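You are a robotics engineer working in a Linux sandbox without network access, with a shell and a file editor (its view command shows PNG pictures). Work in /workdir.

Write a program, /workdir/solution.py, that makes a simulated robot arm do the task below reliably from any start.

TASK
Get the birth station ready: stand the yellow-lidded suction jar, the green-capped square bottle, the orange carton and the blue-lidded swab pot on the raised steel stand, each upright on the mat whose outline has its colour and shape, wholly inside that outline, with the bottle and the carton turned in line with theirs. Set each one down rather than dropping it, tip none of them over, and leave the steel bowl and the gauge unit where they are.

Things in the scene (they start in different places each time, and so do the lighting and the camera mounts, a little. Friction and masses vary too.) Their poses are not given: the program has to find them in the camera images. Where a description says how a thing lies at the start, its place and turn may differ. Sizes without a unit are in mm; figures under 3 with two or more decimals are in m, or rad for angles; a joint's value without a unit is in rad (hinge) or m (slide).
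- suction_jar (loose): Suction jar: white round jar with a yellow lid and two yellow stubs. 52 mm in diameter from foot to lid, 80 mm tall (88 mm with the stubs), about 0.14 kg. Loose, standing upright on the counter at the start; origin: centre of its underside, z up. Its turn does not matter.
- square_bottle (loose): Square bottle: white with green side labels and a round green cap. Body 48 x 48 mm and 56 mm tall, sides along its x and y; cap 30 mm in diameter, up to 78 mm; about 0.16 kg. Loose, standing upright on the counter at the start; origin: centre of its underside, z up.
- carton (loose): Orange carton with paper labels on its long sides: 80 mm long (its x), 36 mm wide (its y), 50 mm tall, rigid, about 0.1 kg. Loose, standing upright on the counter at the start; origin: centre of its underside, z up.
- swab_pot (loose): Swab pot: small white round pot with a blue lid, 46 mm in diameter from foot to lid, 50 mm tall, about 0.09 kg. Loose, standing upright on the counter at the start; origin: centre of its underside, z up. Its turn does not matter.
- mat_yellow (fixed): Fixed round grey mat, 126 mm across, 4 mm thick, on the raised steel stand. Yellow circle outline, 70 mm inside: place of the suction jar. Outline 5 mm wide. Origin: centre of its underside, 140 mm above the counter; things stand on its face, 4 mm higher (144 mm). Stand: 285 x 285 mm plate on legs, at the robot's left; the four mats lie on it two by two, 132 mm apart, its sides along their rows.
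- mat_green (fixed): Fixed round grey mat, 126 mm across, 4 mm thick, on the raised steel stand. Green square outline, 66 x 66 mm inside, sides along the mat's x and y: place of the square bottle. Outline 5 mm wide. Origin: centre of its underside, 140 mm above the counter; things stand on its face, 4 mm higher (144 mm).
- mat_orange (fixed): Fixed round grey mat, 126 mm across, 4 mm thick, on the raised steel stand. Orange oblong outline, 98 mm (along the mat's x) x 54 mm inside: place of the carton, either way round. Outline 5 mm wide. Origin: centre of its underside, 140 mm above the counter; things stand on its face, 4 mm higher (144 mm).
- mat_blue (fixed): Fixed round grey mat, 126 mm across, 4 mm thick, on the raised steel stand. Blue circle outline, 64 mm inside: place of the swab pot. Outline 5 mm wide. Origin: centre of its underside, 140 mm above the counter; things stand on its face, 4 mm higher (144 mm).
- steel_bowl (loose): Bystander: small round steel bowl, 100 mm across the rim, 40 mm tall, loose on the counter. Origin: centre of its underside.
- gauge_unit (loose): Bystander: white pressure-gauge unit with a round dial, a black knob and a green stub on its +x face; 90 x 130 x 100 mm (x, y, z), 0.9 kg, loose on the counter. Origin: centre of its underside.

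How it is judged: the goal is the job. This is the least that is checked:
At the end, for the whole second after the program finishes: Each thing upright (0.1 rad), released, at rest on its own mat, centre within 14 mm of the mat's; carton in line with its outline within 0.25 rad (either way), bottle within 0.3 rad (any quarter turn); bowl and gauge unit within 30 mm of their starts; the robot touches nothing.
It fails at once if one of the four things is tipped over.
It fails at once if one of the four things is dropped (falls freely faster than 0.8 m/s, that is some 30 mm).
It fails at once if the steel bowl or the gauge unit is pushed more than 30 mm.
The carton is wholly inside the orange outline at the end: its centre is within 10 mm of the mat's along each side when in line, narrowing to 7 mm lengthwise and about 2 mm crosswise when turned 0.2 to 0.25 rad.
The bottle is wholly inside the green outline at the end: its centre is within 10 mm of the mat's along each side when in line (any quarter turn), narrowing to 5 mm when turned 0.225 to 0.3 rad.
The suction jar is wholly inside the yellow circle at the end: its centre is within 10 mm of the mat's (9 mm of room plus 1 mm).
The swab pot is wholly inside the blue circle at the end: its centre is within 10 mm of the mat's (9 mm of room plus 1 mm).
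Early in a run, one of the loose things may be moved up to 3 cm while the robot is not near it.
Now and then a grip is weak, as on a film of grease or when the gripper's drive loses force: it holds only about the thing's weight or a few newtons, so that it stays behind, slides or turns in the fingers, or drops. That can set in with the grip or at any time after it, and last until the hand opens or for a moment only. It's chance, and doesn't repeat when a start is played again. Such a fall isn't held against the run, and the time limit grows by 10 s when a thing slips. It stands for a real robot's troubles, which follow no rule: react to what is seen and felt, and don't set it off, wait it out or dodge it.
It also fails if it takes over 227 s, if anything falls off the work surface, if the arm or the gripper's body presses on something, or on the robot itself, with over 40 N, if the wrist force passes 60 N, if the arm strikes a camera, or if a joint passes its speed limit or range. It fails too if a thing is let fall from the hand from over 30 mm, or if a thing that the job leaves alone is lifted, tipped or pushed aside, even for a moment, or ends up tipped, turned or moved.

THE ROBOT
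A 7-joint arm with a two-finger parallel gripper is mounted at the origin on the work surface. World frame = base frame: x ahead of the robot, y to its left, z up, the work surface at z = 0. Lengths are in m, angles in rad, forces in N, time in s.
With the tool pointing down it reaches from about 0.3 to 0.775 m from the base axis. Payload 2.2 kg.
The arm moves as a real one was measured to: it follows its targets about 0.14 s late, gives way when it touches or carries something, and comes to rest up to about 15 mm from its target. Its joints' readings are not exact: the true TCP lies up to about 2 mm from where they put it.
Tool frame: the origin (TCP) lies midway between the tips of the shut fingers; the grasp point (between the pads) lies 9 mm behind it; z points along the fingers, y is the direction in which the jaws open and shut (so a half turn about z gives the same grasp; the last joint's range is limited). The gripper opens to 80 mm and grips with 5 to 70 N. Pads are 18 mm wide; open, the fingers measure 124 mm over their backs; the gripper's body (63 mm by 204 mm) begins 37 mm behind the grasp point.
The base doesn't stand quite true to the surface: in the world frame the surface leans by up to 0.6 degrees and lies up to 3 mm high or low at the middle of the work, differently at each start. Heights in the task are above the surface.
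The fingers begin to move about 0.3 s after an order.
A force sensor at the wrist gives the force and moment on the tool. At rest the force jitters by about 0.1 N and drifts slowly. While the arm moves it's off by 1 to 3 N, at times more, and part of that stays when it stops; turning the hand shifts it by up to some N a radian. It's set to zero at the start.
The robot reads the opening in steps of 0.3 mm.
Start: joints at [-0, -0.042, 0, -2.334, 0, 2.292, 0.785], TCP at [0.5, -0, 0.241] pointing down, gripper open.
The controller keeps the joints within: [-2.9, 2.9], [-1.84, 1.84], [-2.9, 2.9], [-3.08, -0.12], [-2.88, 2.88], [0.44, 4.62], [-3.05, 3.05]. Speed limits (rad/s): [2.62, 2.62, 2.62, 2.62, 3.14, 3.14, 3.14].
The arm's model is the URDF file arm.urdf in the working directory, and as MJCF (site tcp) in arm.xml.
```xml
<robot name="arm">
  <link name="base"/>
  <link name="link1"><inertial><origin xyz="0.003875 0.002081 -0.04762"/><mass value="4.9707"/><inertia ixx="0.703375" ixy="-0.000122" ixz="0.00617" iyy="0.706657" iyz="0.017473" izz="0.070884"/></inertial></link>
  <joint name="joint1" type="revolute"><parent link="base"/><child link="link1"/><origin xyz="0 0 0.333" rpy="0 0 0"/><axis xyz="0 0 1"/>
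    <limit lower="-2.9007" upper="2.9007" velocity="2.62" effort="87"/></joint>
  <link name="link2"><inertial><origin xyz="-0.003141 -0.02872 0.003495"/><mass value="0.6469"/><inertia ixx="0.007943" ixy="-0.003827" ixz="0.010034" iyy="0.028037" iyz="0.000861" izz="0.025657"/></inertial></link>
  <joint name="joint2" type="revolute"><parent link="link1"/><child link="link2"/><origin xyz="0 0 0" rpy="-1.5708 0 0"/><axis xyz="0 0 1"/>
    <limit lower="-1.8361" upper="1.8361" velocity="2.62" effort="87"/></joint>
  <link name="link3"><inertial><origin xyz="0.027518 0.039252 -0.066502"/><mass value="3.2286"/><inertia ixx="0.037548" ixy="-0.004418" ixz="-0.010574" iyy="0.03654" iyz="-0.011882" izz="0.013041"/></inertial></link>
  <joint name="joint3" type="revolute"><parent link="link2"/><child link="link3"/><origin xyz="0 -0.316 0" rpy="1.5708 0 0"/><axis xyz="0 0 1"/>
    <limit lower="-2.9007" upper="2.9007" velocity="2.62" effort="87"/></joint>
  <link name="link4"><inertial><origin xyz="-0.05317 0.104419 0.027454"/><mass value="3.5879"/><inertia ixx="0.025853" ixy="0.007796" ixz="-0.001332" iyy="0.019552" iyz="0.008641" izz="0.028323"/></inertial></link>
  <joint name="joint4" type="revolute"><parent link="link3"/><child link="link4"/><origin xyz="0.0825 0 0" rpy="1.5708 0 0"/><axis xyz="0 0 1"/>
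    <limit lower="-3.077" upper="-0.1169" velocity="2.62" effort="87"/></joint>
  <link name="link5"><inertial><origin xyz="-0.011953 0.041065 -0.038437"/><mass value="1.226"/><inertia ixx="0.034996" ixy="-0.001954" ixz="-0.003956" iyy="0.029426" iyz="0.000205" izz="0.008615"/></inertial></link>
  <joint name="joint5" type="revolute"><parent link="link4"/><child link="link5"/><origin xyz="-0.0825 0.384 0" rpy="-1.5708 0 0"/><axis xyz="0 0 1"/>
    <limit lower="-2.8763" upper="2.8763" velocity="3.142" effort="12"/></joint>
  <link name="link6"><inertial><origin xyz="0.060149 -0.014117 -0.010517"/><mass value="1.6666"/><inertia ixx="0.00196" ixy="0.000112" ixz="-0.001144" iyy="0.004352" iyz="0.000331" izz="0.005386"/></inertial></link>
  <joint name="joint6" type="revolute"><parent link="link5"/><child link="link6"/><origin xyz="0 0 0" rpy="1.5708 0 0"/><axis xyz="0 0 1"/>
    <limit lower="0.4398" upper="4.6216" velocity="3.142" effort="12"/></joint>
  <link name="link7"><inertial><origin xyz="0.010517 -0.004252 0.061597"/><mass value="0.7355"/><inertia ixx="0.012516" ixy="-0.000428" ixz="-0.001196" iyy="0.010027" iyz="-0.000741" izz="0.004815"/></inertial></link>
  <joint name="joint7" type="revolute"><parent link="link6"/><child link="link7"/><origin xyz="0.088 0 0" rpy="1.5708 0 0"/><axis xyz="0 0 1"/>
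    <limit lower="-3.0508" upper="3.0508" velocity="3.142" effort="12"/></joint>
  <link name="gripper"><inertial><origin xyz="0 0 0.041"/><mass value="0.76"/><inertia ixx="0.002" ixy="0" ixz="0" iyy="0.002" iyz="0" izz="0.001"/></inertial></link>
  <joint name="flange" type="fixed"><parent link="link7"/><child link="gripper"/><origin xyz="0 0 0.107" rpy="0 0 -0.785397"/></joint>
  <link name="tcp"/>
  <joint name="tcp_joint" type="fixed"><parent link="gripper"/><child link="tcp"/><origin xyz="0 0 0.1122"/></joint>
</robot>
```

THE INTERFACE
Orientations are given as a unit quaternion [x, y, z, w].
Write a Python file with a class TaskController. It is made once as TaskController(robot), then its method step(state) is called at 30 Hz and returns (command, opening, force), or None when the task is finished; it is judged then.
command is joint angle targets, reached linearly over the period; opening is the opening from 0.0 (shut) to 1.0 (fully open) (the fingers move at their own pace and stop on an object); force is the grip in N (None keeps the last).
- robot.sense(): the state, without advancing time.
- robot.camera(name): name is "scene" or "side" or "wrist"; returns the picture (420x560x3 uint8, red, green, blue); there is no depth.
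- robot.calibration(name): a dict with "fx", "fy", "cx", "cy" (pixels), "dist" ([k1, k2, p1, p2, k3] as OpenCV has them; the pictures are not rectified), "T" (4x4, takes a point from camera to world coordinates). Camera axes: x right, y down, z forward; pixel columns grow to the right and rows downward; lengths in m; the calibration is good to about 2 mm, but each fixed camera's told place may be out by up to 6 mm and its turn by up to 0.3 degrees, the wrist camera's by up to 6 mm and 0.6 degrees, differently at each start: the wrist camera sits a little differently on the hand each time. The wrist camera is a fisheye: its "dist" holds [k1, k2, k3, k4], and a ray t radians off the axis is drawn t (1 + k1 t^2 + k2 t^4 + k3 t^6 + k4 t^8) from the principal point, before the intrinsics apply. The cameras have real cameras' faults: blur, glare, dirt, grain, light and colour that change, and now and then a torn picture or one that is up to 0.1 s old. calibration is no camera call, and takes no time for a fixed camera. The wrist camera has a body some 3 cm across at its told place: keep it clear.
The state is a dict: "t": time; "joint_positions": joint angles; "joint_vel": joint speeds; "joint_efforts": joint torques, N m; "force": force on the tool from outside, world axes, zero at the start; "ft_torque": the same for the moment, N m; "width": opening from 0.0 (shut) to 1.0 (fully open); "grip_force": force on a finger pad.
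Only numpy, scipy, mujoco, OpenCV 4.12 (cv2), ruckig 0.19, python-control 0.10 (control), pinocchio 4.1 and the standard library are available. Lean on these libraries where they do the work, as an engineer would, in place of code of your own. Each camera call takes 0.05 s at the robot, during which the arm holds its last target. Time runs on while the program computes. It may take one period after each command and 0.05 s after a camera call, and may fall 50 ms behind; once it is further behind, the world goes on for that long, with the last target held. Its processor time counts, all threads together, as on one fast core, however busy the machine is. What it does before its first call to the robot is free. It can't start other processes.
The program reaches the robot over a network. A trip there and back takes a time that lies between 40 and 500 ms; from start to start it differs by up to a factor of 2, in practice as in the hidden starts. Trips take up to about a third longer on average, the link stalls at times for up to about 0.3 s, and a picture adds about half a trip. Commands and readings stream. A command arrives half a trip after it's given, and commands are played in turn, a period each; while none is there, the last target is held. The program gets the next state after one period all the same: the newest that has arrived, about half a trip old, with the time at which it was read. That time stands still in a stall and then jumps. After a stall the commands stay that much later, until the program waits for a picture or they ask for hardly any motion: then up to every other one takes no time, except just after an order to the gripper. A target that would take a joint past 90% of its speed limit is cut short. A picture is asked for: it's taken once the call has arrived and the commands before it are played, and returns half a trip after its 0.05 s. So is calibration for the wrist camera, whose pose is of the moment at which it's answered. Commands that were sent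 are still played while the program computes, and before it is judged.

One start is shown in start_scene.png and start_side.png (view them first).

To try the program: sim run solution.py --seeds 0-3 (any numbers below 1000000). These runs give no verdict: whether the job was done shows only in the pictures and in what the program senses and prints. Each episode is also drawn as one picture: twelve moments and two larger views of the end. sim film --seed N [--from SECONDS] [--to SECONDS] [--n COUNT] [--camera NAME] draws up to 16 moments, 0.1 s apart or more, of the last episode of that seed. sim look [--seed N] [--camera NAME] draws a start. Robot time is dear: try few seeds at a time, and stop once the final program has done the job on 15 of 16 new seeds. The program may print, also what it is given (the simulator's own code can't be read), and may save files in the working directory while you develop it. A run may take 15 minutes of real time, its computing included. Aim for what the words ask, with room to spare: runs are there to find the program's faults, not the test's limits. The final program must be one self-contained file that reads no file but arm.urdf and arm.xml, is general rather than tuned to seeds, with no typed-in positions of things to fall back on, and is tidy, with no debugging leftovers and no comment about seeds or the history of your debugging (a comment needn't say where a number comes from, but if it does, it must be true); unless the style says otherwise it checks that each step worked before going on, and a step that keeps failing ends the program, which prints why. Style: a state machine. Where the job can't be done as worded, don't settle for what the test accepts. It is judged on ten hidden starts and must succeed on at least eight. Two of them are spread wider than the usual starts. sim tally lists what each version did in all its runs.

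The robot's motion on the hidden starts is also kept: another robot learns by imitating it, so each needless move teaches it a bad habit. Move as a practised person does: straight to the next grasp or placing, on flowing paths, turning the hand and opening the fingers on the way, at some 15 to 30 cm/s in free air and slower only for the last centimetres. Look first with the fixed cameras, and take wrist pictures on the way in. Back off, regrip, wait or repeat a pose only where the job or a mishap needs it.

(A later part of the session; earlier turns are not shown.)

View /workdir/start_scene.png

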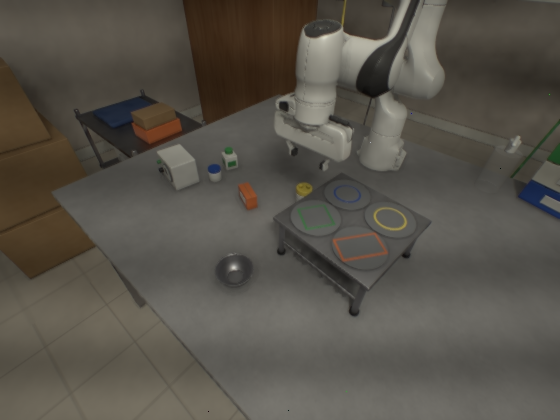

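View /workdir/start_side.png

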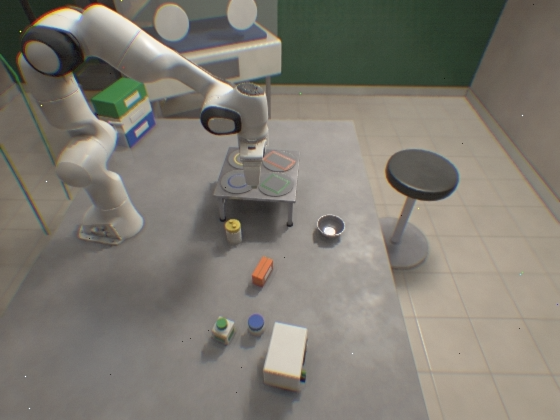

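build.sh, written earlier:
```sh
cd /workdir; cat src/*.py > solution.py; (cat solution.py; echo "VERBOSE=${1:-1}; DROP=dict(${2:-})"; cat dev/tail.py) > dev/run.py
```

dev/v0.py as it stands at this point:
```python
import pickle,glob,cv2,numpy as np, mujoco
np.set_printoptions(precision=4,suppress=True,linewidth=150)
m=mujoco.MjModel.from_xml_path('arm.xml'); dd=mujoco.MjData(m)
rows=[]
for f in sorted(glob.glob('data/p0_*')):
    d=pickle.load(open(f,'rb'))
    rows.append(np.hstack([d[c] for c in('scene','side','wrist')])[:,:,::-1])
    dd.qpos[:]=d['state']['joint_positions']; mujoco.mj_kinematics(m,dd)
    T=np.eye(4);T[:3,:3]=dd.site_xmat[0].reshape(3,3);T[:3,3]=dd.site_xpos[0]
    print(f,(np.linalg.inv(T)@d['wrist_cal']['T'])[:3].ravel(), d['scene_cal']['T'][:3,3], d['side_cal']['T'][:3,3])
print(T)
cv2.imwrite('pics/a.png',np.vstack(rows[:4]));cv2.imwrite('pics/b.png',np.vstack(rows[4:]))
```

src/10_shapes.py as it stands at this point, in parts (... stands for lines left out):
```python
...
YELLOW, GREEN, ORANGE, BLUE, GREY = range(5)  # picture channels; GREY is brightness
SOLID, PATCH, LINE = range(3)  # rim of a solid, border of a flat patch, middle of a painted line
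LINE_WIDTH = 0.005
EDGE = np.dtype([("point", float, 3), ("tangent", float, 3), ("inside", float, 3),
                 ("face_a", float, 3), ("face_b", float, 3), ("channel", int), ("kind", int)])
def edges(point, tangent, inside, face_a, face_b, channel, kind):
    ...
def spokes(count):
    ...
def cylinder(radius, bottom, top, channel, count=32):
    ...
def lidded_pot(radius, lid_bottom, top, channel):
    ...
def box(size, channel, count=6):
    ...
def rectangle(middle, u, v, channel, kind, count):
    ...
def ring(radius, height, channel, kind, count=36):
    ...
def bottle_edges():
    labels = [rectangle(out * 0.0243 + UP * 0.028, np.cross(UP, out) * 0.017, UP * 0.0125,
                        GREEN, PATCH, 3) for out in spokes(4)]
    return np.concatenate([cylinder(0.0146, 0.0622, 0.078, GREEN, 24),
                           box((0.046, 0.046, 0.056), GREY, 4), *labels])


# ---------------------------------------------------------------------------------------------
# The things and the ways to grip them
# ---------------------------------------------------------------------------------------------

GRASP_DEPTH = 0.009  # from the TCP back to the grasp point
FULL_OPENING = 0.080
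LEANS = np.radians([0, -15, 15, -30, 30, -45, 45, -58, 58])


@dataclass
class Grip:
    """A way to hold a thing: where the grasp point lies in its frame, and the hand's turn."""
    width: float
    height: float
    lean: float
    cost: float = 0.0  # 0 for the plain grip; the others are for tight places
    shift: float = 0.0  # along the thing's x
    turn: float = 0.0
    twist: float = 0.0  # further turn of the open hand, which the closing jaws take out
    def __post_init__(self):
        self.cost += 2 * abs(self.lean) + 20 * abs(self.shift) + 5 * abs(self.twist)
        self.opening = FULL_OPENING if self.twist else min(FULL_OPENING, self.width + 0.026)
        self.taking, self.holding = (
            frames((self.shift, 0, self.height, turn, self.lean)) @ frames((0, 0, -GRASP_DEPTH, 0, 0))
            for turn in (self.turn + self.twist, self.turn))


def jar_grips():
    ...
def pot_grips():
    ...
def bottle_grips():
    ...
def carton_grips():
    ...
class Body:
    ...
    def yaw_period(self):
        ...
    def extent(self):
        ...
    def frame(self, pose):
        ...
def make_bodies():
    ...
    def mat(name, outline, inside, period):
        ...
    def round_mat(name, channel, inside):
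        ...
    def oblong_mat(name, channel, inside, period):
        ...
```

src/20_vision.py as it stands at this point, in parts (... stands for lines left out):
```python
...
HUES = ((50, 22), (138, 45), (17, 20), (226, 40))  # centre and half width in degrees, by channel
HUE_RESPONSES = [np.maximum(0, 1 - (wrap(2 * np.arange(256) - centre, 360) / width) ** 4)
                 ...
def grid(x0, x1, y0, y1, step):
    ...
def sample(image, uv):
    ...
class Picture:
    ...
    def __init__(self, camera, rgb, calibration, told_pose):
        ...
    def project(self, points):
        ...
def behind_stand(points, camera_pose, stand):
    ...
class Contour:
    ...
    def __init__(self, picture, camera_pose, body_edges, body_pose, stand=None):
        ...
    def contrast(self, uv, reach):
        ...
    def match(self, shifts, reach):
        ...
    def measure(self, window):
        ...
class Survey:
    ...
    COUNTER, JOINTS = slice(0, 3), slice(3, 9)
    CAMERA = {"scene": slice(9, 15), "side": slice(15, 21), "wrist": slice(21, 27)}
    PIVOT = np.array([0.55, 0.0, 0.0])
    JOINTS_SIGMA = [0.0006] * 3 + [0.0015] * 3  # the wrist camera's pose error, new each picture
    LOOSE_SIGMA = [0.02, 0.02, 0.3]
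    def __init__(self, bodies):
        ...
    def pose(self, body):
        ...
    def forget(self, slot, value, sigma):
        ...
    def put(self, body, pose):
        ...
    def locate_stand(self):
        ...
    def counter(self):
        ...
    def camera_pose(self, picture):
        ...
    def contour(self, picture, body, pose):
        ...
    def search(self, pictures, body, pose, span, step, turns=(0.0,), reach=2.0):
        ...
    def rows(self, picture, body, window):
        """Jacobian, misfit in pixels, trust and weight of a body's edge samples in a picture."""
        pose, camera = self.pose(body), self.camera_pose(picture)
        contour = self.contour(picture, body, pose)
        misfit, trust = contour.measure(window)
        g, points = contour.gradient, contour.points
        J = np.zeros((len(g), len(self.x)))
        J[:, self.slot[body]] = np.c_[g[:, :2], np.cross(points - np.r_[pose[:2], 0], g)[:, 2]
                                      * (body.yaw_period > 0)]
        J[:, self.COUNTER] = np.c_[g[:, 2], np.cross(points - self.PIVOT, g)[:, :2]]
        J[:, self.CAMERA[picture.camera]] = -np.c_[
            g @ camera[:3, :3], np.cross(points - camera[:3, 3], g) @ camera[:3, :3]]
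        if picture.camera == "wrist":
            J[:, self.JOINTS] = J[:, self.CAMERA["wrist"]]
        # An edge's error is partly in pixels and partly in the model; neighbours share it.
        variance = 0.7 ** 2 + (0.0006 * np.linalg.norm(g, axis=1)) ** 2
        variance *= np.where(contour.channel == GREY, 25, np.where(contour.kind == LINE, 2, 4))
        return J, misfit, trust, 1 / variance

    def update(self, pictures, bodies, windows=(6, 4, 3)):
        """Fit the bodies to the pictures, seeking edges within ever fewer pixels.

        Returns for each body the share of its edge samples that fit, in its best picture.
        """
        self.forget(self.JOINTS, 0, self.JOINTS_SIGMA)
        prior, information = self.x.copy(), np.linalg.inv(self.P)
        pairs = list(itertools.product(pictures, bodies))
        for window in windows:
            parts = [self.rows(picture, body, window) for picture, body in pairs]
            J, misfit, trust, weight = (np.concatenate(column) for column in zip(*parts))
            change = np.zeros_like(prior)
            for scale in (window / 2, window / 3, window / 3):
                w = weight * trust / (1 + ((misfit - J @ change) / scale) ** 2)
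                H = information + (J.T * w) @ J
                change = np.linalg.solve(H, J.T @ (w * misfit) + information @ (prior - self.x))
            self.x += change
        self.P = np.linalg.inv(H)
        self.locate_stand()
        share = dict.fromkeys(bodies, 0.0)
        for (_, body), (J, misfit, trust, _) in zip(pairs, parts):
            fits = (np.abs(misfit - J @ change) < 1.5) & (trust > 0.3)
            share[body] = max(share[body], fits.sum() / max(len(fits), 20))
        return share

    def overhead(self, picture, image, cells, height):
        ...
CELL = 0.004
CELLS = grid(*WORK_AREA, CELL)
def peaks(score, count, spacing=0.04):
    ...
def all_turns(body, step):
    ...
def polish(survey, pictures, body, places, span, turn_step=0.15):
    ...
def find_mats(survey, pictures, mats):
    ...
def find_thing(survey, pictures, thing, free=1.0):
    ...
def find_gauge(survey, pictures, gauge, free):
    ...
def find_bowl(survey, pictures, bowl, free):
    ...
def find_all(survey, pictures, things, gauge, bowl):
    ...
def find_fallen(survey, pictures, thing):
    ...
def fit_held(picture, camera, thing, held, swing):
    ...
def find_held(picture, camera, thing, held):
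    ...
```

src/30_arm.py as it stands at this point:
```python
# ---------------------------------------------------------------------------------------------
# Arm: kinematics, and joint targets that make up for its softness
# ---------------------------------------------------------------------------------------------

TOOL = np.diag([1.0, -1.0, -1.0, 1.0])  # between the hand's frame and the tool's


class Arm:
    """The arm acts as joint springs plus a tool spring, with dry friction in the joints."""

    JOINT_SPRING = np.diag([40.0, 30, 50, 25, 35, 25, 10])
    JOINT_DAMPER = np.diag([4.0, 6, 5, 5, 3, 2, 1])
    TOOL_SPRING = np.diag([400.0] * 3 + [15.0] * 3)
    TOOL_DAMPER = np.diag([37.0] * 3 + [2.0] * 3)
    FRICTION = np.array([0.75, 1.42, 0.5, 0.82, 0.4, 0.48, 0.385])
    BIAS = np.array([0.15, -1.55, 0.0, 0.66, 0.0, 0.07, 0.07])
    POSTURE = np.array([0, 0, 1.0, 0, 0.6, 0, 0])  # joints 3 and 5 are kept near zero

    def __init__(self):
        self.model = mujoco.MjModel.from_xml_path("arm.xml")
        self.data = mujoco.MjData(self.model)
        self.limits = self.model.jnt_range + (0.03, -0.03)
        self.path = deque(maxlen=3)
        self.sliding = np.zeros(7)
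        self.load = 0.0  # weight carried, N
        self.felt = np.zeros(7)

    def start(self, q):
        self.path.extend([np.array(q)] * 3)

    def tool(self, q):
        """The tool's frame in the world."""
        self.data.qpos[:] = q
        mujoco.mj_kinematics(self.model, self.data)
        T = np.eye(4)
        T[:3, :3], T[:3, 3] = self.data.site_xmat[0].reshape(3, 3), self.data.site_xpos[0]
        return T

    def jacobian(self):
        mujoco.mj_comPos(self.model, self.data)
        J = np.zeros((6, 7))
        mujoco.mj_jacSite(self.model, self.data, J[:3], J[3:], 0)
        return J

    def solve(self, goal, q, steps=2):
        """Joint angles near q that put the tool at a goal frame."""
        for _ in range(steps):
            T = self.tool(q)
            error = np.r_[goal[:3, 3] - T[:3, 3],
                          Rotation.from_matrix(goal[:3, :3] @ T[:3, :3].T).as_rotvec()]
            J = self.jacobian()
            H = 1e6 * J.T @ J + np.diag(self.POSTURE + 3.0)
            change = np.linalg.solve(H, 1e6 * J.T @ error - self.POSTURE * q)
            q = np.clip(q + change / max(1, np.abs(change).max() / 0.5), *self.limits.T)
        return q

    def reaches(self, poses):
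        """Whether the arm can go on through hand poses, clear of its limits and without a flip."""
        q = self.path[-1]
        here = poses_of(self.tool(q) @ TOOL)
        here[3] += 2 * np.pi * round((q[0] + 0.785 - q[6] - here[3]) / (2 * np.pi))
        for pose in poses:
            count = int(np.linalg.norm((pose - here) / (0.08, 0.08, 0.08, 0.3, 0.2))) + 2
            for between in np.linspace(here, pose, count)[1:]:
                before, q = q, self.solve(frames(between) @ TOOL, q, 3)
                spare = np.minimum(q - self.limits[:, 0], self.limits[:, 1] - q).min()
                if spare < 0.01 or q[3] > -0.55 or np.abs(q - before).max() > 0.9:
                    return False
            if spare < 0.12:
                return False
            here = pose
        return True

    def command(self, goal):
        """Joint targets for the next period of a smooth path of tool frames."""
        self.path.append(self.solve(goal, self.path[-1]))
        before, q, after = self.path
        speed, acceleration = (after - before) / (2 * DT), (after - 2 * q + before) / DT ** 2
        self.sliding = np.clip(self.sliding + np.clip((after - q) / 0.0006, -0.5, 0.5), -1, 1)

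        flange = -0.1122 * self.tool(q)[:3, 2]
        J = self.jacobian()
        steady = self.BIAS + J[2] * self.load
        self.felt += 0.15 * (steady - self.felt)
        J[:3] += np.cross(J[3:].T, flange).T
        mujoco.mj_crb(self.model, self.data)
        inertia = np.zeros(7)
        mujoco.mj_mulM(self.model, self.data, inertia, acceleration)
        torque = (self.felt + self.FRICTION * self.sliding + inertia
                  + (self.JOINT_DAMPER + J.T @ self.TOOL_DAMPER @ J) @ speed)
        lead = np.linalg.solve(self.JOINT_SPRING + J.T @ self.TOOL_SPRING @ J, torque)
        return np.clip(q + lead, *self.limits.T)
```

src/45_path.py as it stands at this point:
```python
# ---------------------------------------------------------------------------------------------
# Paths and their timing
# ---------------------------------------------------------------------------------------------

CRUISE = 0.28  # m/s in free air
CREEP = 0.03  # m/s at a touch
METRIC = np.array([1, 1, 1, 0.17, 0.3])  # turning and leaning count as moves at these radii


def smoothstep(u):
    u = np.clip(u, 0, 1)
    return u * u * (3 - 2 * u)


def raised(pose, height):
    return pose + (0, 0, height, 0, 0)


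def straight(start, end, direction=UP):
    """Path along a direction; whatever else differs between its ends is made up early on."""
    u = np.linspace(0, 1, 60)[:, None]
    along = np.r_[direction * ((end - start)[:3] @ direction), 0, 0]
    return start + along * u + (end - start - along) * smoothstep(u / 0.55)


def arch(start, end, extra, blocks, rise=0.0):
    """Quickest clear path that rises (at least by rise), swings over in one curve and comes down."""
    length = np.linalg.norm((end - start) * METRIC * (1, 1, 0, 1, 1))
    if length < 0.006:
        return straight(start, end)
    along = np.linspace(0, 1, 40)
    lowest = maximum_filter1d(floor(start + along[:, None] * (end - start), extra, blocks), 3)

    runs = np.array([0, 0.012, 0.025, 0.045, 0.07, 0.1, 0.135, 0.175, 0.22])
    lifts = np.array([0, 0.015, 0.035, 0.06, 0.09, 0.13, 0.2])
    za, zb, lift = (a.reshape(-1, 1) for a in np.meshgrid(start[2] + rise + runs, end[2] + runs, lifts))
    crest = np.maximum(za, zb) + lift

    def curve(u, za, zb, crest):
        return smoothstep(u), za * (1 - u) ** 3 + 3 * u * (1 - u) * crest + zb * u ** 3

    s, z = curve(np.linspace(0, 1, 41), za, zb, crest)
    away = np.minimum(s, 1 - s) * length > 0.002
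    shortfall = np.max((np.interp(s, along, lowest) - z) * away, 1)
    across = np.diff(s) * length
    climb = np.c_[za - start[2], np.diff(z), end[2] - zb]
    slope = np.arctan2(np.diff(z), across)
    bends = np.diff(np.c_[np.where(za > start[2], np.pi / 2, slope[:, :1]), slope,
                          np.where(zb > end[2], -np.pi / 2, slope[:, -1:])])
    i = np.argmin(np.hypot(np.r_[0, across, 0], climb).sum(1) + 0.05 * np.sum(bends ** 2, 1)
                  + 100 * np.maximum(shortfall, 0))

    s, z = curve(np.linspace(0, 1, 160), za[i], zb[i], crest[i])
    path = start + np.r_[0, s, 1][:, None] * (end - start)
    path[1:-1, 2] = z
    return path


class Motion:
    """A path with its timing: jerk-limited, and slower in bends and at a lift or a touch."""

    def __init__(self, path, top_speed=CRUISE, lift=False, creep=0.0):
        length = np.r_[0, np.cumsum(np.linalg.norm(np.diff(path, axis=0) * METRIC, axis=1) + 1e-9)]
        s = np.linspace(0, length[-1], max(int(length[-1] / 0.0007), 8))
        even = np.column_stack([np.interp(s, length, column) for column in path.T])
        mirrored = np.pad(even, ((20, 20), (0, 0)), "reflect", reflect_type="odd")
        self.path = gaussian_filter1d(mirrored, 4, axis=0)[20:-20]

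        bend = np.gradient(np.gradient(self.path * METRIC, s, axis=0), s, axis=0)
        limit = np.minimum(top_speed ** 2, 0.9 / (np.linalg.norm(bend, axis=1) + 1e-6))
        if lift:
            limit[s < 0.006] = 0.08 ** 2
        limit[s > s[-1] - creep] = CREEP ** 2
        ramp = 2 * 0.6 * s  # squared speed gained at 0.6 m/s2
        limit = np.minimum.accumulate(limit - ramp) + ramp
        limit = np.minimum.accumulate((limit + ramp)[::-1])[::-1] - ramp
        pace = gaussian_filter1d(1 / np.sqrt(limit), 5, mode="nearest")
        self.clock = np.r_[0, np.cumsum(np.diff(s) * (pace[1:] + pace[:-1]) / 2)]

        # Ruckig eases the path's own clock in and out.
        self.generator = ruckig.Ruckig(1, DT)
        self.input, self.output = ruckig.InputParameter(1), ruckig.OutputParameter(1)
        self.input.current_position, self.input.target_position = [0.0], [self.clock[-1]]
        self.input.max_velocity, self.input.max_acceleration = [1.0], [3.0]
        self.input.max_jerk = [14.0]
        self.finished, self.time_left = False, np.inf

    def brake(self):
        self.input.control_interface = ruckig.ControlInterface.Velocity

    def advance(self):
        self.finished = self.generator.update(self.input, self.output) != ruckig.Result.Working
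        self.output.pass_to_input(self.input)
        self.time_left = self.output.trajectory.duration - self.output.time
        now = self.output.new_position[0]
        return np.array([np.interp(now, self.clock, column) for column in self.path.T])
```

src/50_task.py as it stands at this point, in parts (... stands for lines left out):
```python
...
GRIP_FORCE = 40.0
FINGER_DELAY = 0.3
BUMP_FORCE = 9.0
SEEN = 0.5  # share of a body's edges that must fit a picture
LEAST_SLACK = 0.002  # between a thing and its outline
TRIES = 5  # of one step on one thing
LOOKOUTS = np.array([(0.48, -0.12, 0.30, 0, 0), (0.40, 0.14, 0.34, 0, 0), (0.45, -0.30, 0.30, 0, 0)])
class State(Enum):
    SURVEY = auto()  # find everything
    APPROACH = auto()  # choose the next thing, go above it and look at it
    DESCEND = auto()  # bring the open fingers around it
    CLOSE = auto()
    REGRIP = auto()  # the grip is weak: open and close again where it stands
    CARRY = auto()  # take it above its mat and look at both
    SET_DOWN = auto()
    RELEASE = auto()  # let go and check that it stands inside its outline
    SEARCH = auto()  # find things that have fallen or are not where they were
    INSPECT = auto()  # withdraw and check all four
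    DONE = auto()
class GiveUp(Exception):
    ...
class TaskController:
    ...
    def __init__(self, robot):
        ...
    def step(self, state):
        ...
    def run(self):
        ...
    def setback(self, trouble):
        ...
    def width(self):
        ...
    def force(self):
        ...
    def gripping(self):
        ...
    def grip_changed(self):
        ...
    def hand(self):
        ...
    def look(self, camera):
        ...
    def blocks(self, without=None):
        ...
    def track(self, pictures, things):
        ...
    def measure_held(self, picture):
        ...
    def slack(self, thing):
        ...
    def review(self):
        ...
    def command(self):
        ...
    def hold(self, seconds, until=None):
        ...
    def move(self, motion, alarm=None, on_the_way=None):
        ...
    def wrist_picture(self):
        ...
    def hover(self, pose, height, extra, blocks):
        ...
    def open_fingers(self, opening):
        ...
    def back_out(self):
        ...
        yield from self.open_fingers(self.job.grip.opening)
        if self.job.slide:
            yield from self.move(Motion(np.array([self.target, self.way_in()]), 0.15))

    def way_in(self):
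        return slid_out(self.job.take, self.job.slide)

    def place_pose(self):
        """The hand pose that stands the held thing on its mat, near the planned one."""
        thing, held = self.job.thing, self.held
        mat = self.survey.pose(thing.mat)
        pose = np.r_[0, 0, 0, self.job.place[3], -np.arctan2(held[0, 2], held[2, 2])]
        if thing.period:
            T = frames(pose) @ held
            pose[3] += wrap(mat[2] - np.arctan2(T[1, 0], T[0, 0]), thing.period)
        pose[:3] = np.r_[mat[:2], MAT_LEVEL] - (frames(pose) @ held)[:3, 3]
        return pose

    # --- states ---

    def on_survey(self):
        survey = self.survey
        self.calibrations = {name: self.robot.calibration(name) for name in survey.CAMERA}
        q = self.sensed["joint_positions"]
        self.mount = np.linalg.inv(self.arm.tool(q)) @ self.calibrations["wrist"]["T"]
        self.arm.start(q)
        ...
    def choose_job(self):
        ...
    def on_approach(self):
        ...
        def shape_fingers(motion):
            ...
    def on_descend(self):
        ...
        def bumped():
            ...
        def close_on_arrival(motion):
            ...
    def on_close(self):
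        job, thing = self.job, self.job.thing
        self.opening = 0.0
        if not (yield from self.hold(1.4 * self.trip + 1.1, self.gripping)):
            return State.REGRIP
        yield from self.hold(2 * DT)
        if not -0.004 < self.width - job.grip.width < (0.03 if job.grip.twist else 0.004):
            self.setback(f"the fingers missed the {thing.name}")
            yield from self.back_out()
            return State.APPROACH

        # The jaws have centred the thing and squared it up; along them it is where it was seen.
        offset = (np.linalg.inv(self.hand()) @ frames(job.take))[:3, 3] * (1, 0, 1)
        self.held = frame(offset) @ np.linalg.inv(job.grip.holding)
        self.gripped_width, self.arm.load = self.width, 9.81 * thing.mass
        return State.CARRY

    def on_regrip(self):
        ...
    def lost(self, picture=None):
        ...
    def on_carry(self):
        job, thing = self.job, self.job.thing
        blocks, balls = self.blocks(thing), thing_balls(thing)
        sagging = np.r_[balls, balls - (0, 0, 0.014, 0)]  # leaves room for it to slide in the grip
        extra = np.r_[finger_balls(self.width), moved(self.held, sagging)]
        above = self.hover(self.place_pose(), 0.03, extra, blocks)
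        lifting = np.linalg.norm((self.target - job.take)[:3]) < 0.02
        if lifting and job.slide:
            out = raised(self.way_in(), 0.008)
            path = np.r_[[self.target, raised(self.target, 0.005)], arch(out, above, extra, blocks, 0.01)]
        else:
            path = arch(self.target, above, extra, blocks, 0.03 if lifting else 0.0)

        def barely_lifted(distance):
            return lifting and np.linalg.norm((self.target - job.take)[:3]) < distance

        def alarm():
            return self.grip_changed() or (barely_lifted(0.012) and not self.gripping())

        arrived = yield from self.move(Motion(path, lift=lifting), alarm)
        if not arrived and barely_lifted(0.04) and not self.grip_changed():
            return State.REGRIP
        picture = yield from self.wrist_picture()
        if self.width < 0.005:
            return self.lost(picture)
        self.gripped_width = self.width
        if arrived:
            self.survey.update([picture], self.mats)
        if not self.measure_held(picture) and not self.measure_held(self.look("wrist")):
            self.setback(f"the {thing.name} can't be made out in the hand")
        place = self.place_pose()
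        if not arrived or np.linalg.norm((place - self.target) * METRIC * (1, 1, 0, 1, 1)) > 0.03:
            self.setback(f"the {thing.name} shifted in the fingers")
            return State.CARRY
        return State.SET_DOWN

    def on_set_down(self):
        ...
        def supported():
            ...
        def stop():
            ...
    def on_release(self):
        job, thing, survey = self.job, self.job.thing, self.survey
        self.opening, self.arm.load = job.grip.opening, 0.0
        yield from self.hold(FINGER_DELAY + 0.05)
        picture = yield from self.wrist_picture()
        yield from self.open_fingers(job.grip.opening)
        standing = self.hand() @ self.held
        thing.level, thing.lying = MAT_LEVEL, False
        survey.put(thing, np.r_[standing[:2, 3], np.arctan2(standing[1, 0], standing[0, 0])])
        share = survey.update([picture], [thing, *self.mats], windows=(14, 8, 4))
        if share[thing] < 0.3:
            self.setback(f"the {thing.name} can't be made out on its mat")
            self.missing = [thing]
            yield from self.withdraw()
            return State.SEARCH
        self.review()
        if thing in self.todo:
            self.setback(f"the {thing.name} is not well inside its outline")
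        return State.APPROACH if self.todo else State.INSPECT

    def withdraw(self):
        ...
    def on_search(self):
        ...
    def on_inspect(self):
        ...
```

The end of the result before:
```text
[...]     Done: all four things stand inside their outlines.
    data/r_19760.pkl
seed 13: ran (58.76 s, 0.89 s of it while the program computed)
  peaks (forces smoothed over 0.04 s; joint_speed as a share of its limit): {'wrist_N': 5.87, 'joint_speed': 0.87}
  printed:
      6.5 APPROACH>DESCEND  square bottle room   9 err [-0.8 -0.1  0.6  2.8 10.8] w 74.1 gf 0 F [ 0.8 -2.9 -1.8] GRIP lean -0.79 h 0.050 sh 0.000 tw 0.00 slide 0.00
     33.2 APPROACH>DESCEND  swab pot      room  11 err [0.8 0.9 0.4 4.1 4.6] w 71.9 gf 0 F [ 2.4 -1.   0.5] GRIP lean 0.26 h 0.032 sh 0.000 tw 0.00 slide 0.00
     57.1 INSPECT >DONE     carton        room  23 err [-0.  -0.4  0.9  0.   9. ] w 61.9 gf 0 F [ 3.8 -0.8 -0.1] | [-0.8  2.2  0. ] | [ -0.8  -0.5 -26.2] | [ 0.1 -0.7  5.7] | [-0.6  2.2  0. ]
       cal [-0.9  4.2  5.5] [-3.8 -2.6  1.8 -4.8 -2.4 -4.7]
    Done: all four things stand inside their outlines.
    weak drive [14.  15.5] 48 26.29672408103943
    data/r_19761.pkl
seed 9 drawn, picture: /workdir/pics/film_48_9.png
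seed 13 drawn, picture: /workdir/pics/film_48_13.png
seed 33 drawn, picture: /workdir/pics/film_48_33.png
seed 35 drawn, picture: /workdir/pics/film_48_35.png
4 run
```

```bash
cd /workdir; cat > dev/sheet.py <<'E'
import pickle,sys,numpy as np,cv2
ims=[]
for a in sys.argv[1:]:
    f,t0,t1=a.split(':'); d=pickle.load(open('data/r_%s.pkl'%f,'rb'))
    for p in d['pics']:
        if float(t0)<p['sensed']['t']<float(t1):
            im=p['rgb'][:,:,::-1].copy(); cv2.putText(im,'%s %s %.1f w%.1f'%(f,p['state'],p['sensed']['t'],p['sensed']['width']*80),(5,20),0,.6,(0,255,255),2); ims.append(im)
while len(ims)%3: ims.append(ims[0]*0)
cv2.imwrite('pics/b.png',np.vstack([np.hstack(ims[i:i+3]) for i in range(0,len(ims),3)]))
E
python dev/sheet.py 19757:4:15 19760:4:17 19759:41:51; python - <<'E'
import pickle,numpy as np
np.set_printoptions(precision=2,suppress=True,linewidth=170)
L=pickle.load(open('data/r_19761.pkl','rb'))['log']
v=np.array([l['st']['joint_vel'] for l in L]); i=np.unravel_index(np.argmax(abs(v)),v.shape); print(i)
for l in L[i[0]-20:i[0]+10:2]: print(l['state'],l['st']['t'],l['st']['joint_positions'],l['st']['joint_vel'],l['target'])
L=pickle.load(open('data/r_19760.pkl','rb'))['log']
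print([(round(l['st']['t'],1),round(l['st']['width']*80,1)) for l in L if 7<l['st']['t']<16][::6])
E
```

View /workdir/pics/b.png

```text
(np.int64(43), np.int64(6))
APPROACH 4.4083 [-0.   -0.04  0.   -2.34  0.    2.31  0.77] [ 0.   -0.02 -0.01 -0.08 -0.    0.2  -0.26] [ 0.53 -0.01  0.23  0.53 -0.34]
APPROACH 4.4667 [-0.   -0.04 -0.   -2.35 -0.    2.32  0.75] [-0.01 -0.05 -0.01 -0.13  0.    0.34 -0.45] [ 0.53 -0.02  0.23  0.6  -0.38]
APPROACH 4.5333 [-0.   -0.05 -0.   -2.36  0.    2.35  0.71] [-0.03 -0.08 -0.02 -0.2  -0.    0.51 -0.71] [ 0.53 -0.02  0.23  0.67 -0.43]
APPROACH 4.6 [-0.   -0.05 -0.   -2.37  0.    2.39  0.65] [-0.04 -0.09 -0.04 -0.26  0.13  0.68 -1.02] [ 0.54 -0.02  0.23  0.74 -0.47]
APPROACH 4.6667 [-0.01 -0.06 -0.01 -2.39  0.02  2.44  0.57] [-0.04 -0.08 -0.05 -0.29  0.37  0.78 -1.36] [ 0.54 -0.02  0.22  0.81 -0.51]
APPROACH 4.7 [-0.01 -0.06 -0.01 -2.4   0.03  2.47  0.53] [-0.04 -0.06 -0.06 -0.29  0.5   0.81 -1.52] [ 0.54 -0.02  0.22  0.88 -0.56]
APPROACH 4.7583 [-0.01 -0.06 -0.01 -2.42  0.07  2.51  0.43] [-0.03 -0.02 -0.08 -0.27  0.75  0.8  -1.78] [ 0.55 -0.03  0.22  0.95 -0.6 ]
APPROACH 4.825 [-0.01 -0.06 -0.02 -2.43  0.13  2.56  0.3 ] [ 0.   -0.   -0.09 -0.22  1.05  0.71 -2.04] [ 0.55 -0.03  0.21  1.02 -0.65]
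APPROACH 4.9333 [-0.01 -0.06 -0.03 -2.45  0.27  2.63  0.06] [-0.    0.09 -0.08 -0.08  1.53  0.46 -2.46] [ 0.56 -0.03  0.21  1.09 -0.69]
APPROACH 4.9917 [-0.01 -0.05 -0.03 -2.45  0.37  2.65 -0.09] [-0.    0.14 -0.09  0.01  1.73  0.28 -2.64] [ 0.56 -0.03  0.2   1.15 -0.73]
APPROACH 5.0583 [-0.01 -0.04 -0.04 -2.45  0.49  2.66 -0.27] [-0.05  0.19 -0.06  0.11  1.83  0.03 -2.73] [ 0.56 -0.03  0.19  1.19 -0.76]
APPROACH 5.125 [-0.02 -0.03 -0.04 -2.44  0.61  2.66 -0.45] [-0.18  0.26  0.    0.21  1.75 -0.15 -2.68] [ 0.56 -0.03  0.18  1.22 -0.77]
APPROACH 5.2 [-0.04 -0.01 -0.04 -2.42  0.73  2.63 -0.65] [-0.36  0.31  0.08  0.32  1.51 -0.52 -2.5 ] [ 0.56 -0.03  0.18  1.23 -0.78]
APPROACH 5.2667 [-0.07  0.02 -0.03 -2.39  0.82  2.59 -0.8 ] [-0.49  0.37  0.15  0.38  1.21 -0.71 -2.24] [ 0.56 -0.03  0.17  1.24 -0.78]
APPROACH 5.3167 [-0.09  0.04 -0.02 -2.38  0.88  2.55 -0.91] [-0.55  0.41  0.19  0.42  0.98 -0.81 -2.02] [ 0.56 -0.03  0.17  1.24 -0.79]
[(7.0, 80.1), (7.2, 67.5), (7.4, 47.1), (7.6, 44.9), (7.8, 44.9), (8.0, 44.9), (8.2, 44.9), (8.4, 44.9), (8.6, 44.9), (8.8, 44.9), (9.0, 44.9), (9.2, 44.9), (9.4, 44.9), (9.6, 44.9), (9.8, 44.9), (10.0, 44.9), (10.2, 44.9), (10.4, 44.9), (10.6, 44.9), (10.8, 44.9), (11.0, 44.9), (11.2, 44.9), (11.4, 44.9), (11.6, 44.9), (11.8, 44.9), (12.6, 44.9), (12.8, 44.9), (13.0, 44.9), (13.2, 44.9), (13.4, 44.9), (14.5, 44.9), (14.7, 44.9), (14.8, 44.9), (15.0, 44.9), (15.3, 44.9), (15.5, 44.9), (15.6, 44.9), (15.9, 44.9)]
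```

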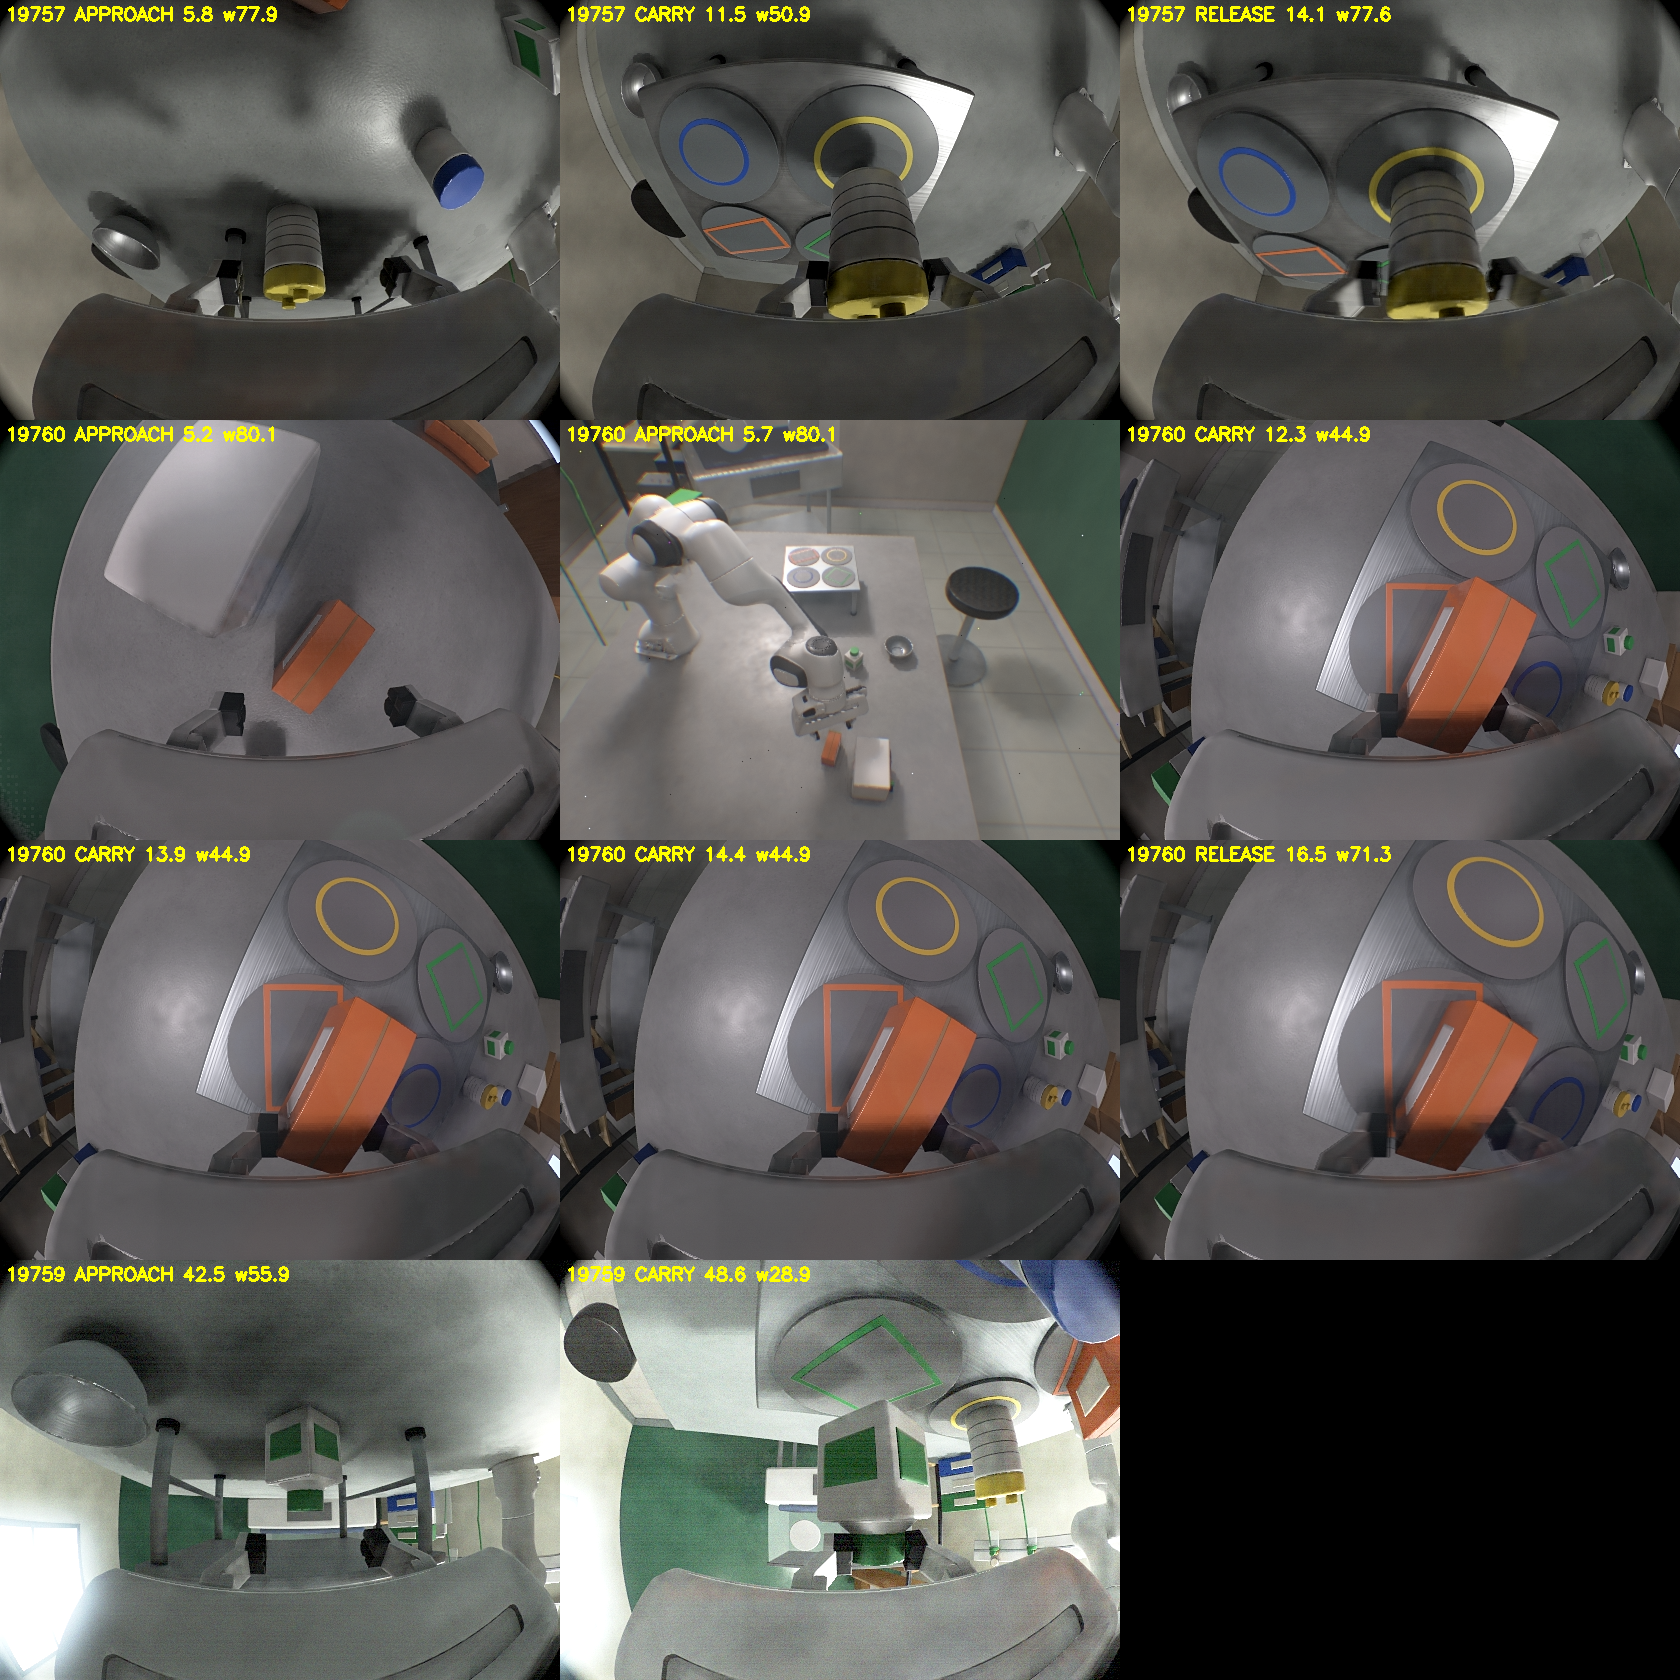

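```bash
cd /workdir; export OMP_NUM_THREADS=1; cat > dev/sub.py <<'E'
def sub(f,*pairs):
    s=open(f).read()
    for a,b in pairs:
        assert a in s,(f,a); s=s.replace(a,b)
    open(f,'w').write(s)
E
python - <<'E'
exec(open('dev/sub.py').read())
sub('src/10_shapes.py',("further turn of the open hand, which the closing jaws take out","further turn of the open hand, askew to the thing's sides"),
('''        self.taking, self.holding = (
            frames((self.shift, 0, self.height, turn, self.lean)) @ frames((0, 0, -GRASP_DEPTH, 0, 0))
            for turn in (self.turn + self.twist, self.turn))
''','''        self.taking = self.hand_frame(self.twist)
        self.holding = self.hand_frame(np.clip(self.twist, -WEDGED, WEDGED))

    def hand_frame(self, twist):
        """The hand's frame in the thing's."""
        grasp = frames((self.shift, 0, self.height, self.turn + twist, self.lean))
        return grasp @ frames((0, 0, -GRASP_DEPTH, 0, 0))

    def twist_at(self, width):
        """The twist that is left when the jaws have stopped at a width."""
        twists = np.linspace(0, self.twist, 12)
        return np.interp(width, self.width / np.cos(twists) + PAD * np.abs(np.tan(twists)), twists)
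'''),("FULL_OPENING = 0.080\n","FULL_OPENING = 0.080\nPAD = 0.018\nWEDGED = 0.36  # closing jaws square a thing up to about this angle\n"))
sub('src/20_vision.py',("        return J, misfit, trust, 1 / variance","        return J, misfit, trust, 1 / variance, np.maximum(1.5, 0.0015 * np.linalg.norm(g, axis=1))"),
("Jacobian, misfit in pixels, trust and weight of","Jacobian, misfit in pixels, trust, weight and tolerance of"),
("J, misfit, trust, weight = (","J, misfit, trust, weight, _ = ("),("(J, misfit, trust, _) in zip","(J, misfit, trust, _, tolerance) in zip"),("J @ change) < 1.5)","J @ change) < tolerance)"))
sub('src/30_arm.py',('''    def command(self''','''    def joint_rates(self, poses):
        """Greatest change of any joint from each hand pose to the next, starting from here."""
        angles = [self.path[-1]]
        for pose in poses[1:]:
            angles.append(self.solve(frames(pose) @ TOOL, angles[-1]))
        return np.abs(np.diff(angles, axis=0)).max(1)

    def command(self'''),("joint_rates","joint_travel"))
sub('src/45_path.py',("def __init__(self, path, top_speed","def __init__(self, arm, path, top_speed"),
("        if lift:\n","""        marks = np.linspace(0, len(s) - 1, int(s[-1] / 0.035) + 2).astype(int)
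        if len(marks) > 2:
            joint_limited = JOINT_SPEED * np.diff(s[marks]) / (arm.joint_travel(self.path[marks]) + 1e-6)
            limit = np.minimum(limit, np.interp(s, (s[marks[1:]] + s[marks[:-1]]) / 2, joint_limited) ** 2)
        if lift:
"""),("CREEP = 0.03  # m/s at a touch\n","CREEP = 0.03  # m/s at a touch\nJOINT_SPEED = 1.5  # rad/s\n"))
s=open('src/50_task.py').read().replace("Motion(","Motion(self.arm, "); open('src/50_task.py','w').write(s)
sub('src/50_task.py',
('''        # The jaws have centred the thing and squared it up; along them it is where it was seen.''','''        # The jaws have centred the thing; along them it is where it was seen.'''),
("np.linalg.inv(job.grip.holding)","np.linalg.inv(job.grip.hand_frame(job.grip.twist_at(self.width)))"),
('''    def place_pose(self):
        """The hand pose that stands the held thing on its mat, near the planned one."""''','''    def place_pose(self, turn=0.0):
        """The hand pose that stands the held thing on its mat, at about a turn from the planned one."""'''),
("self.job.place[3], -np","self.job.place[3] + turn, -np"),
('''    # --- states ---
''','''    def replan_place(self):
        """Choose afresh how to turn the hand at the mat, for a thing that has shifted in the grip."""
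        thing = self.job.thing
        step = thing.period or np.pi / 12
        poses = np.array([self.place_pose(turn) for turn in np.arange(-np.pi, np.pi + 0.1, step)])
        carried = np.tile(moved(self.held, thing_balls(thing)[1::2]), (len(poses), 1, 1))
        room = grip_room(poses, [self.job.grip.opening] * len(poses), carried, self.blocks(thing))
        ranked = poses[np.argsort(turning(self.target[3], poses[:, 3]) + crowding(room))]
        self.job.place = next((pose for pose in ranked if self.arm.reaches([pose])), self.job.place)

    # --- states ---
'''),
('''            self.setback(f"the {thing.name} shifted in the fingers")
''','''            self.setback(f"the {thing.name} shifted in the fingers")
            self.replan_place()
'''),
('''        yield from self.hold(FINGER_DELAY + 0.05)
        picture''','''        # Stop pressing while the fingers get going, so that the hand keeps still as they let go.
        for pose in straight(self.target, raised(self.target, self.hand()[2, 3] - self.target[2] - 0.001))[5::6]:
            self.target = pose
            yield self.command()
        yield from self.hold(0.1)
        picture'''))
E
sh dev/build.sh 0 "**{'suction jar':.09,'square bottle':.09,'swab pot':.09}";  sim run dev/run.py --seeds 8,11,15
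```

```text
seed 8: ran (53.97 s, 2.94 s of it while the program computed)
  peaks (forces smoothed over 0.04 s; joint_speed as a share of its limit): {'wrist_N': 6.95, 'joint_speed': 0.3}
  printed:
    21.2 s: the suction jar slipped out of the fingers
     23.0 SEARCH  >APPROACH suction jar   room  24 err [-0.2  0.1  2.6  0.3 -5.7] w 77.9 gf 0 F [ 0.  -0.1  0.2] found [('suction jar', 0.0, True, [458.0, -295.0, 1250.0]), ('square bottle', 0.0, False, [502.0, -122.0, 1269.0]), ('swab pot', 0.0, False, [370.0, -236.0, 0.0])]
    30.8 s: the swab pot slipped out of the fingers
     32.6 SEARCH  >APPROACH swab pot      room  22 err [-0.1  0.1  1.8 -0.  -4.7] w 71.9 gf 0 F [ 0.1  0.  -0. ] found [('suction jar', 0.0, True, [458.0, -296.0, 1261.0]), ('square bottle', 0.0, False, [502.0, -121.0, 1259.0]), ('swab pot', 0.0, True, [425.0, -219.0, 4831.0])]
    40.6 s: the square bottle slipped out of the fingers
     42.4 SEARCH  >APPROACH square bottle room  38 err [-0.1 -0.4  2.8 -0.4 -5.8] w 74.1 gf 0 F [-0.7  0.8 -0.3] found [('suction jar', 0.0, True, [459.0, -295.0, 1257.0]), ('square bottle', 0.0, False, [488.0, -27.0, 1196.0]), ('swab pot', 0.0, True, [426.0, -217.0, 4802.0])]
    Stopped in APPROACH: the hand has no way to grip the swab pot.
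    weak drive [19.8 39.8] 65 0.0
    data/r_26806.pkl
seed 11: stopped at 89.22 s: the arm or the gripper's body pressed on something with over 40 N (gripper body/arm wrist3 on square_bottle_c0) (89.22 s, 3.78 s of it while the program computed)
  peaks (forces smoothed over 0.04 s; joint_speed as a share of its limit): {'wrist_N': 65.77, 'joint_speed': 0.66}
  printed:
    22.1 s: the swab pot slipped out of the fingers
     24.2 SEARCH  >APPROACH swab pot      room  22 err [-0.4 -1.   2.   2.2 -1.6] w 71.9 gf 0 F [ 0.2 -0.3  0.1] found [('suction jar', 0.0, False, [429.0, -404.0, 0.0]), ('square bottle', 0.0, False, [542.0, -336.0, 630.0]), ('swab pot', 0.0, True, [408.0, -183.0, 5021.0])]
     28.5 APPROACH>DESCEND  swab pot      room  17 err [ 2.9  1.2  1.  -6.4 -1.9] w 71.9 gf 0 F [ 1.8 -0.2 -0.4] GRIP lean 0.79 h 0.032 sh 0.000 tw 0.00 slide 0.00
    37.7 s: the swab pot is not well inside its outline
    48.0 s: the suction jar slipped out of the fingers
     50.1 SEARCH  >APPROACH suction jar   room  25 err [-0.5  0.3  2.5  1.3  4.7] w 77.9 gf 0 F [1.2 1.6 0.3] found [('suction jar', 0.0, True, [403.0, -385.0, 4469.0]), ('square bottle', 0.0, False, [544.0, -334.0, 629.0])]
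     53.9 APPROACH>DESCEND  suction jar   room  20 err [ 3.1  0.5  0.5 -5.7 -0.4] w 77.9 gf 0 F [ 0.5 -1.2 -1.2] GRIP lean 0.52 h 0.065 sh 0.000 tw 0.00 slide 0.00
    64.0 s: the suction jar is not well inside its outline
    71.7 s: the grip on the square bottle is weak
    77.7 s: the square bottle slipped out of the fingers
     79.7 SEARCH  >APPROACH square bottle room  23 err [ 0.4 -1.2  3.1  3.5  7.9] w 74.1 gf 0 F [1.3 1.1 0.3] found [('square bottle', 0.0, True, [642.0, -214.0, 5903.0])]
    84.9 s: the square bottle is not where it was
     84.9 APPROACH>SEARCH   square bottle room  18 err [-74.   31.5 -58.4  31.7 308.8] w 74.1 gf 0 F [ 2.4 -0.9  2.9] GRIP lean -1.01 h 0.050 sh 0.000 tw 0.00 slide 0.00
seed 15: ran (66.91 s, 2.77 s of it while the program computed)
  peaks (forces smoothed over 0.04 s; joint_speed as a share of its limit): {'wrist_N': 5.3, 'joint_speed': 0.58}
  printed:
    9.8 s: the square bottle slipped out of the fingers
     11.5 SEARCH  >APPROACH square bottle room  17 err [ 0.2 -0.2  2.3 -0.2 -0.1] w 74.1 gf 0 F [-0.8  0.1  0.1] found [('suction jar', 0.0, False, [662.0, -212.0, 0.0]), ('square bottle', 0.0, True, [669.0, -53.0, 387.0]), ('carton', 0.0, False, [431.0, -371.0, 441.0]), ('swab pot', 0.0, False, [458.0, -172.0, 0.0])]
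    32.0 s: the suction jar slipped out of the fingers
     33.7 SEARCH  >APPROACH suction jar   room  45 err [0.1 0.2 2.4 0.2 0.8] w 77.9 gf 0 F [-0.5  0.3  0.5] found [('suction jar', 0.0, False, [586.0, -102.0, 0.0]), ('square bottle', 0.0, True, [669.0, -52.0, 368.0]), ('swab pot', 0.0, False, [458.0, -172.0, 0.0])]
    51.8 s: the swab pot slipped out of the fingers
     53.5 SEARCH  >APPROACH swab pot      room  22 err [ 0.1 -0.1  1.4 -0.1  2.2] w 71.9 gf 0 F [-0.7  0.2  0.2] found [('square bottle', 0.0, True, [669.0, -52.0, 375.0]), ('swab pot', 0.0, True, [598.0, -111.0, 5099.0])]
     57.3 APPROACH>DESCEND  swab pot      room  12 err [ 1.8  1.   1.  -5.8  9.3] w 71.9 gf 0 F [-1.9 -1.2  1. ] GRIP lean 0.52 h 0.042 sh 0.000 tw 0.00 slide 0.00
    Stopped in APPROACH: the hand has no way to grip the square bottle.
    weak drive [ 8.4 51.2] 65 0.0
    data/r_26807.pkl
seed 8 drawn, picture: /workdir/pics/film_51_8.png
seed 11 drawn, picture: /workdir/pics/film_51_11.png
seed 15 drawn, picture: /workdir/pics/film_51_15.png
3 run
```

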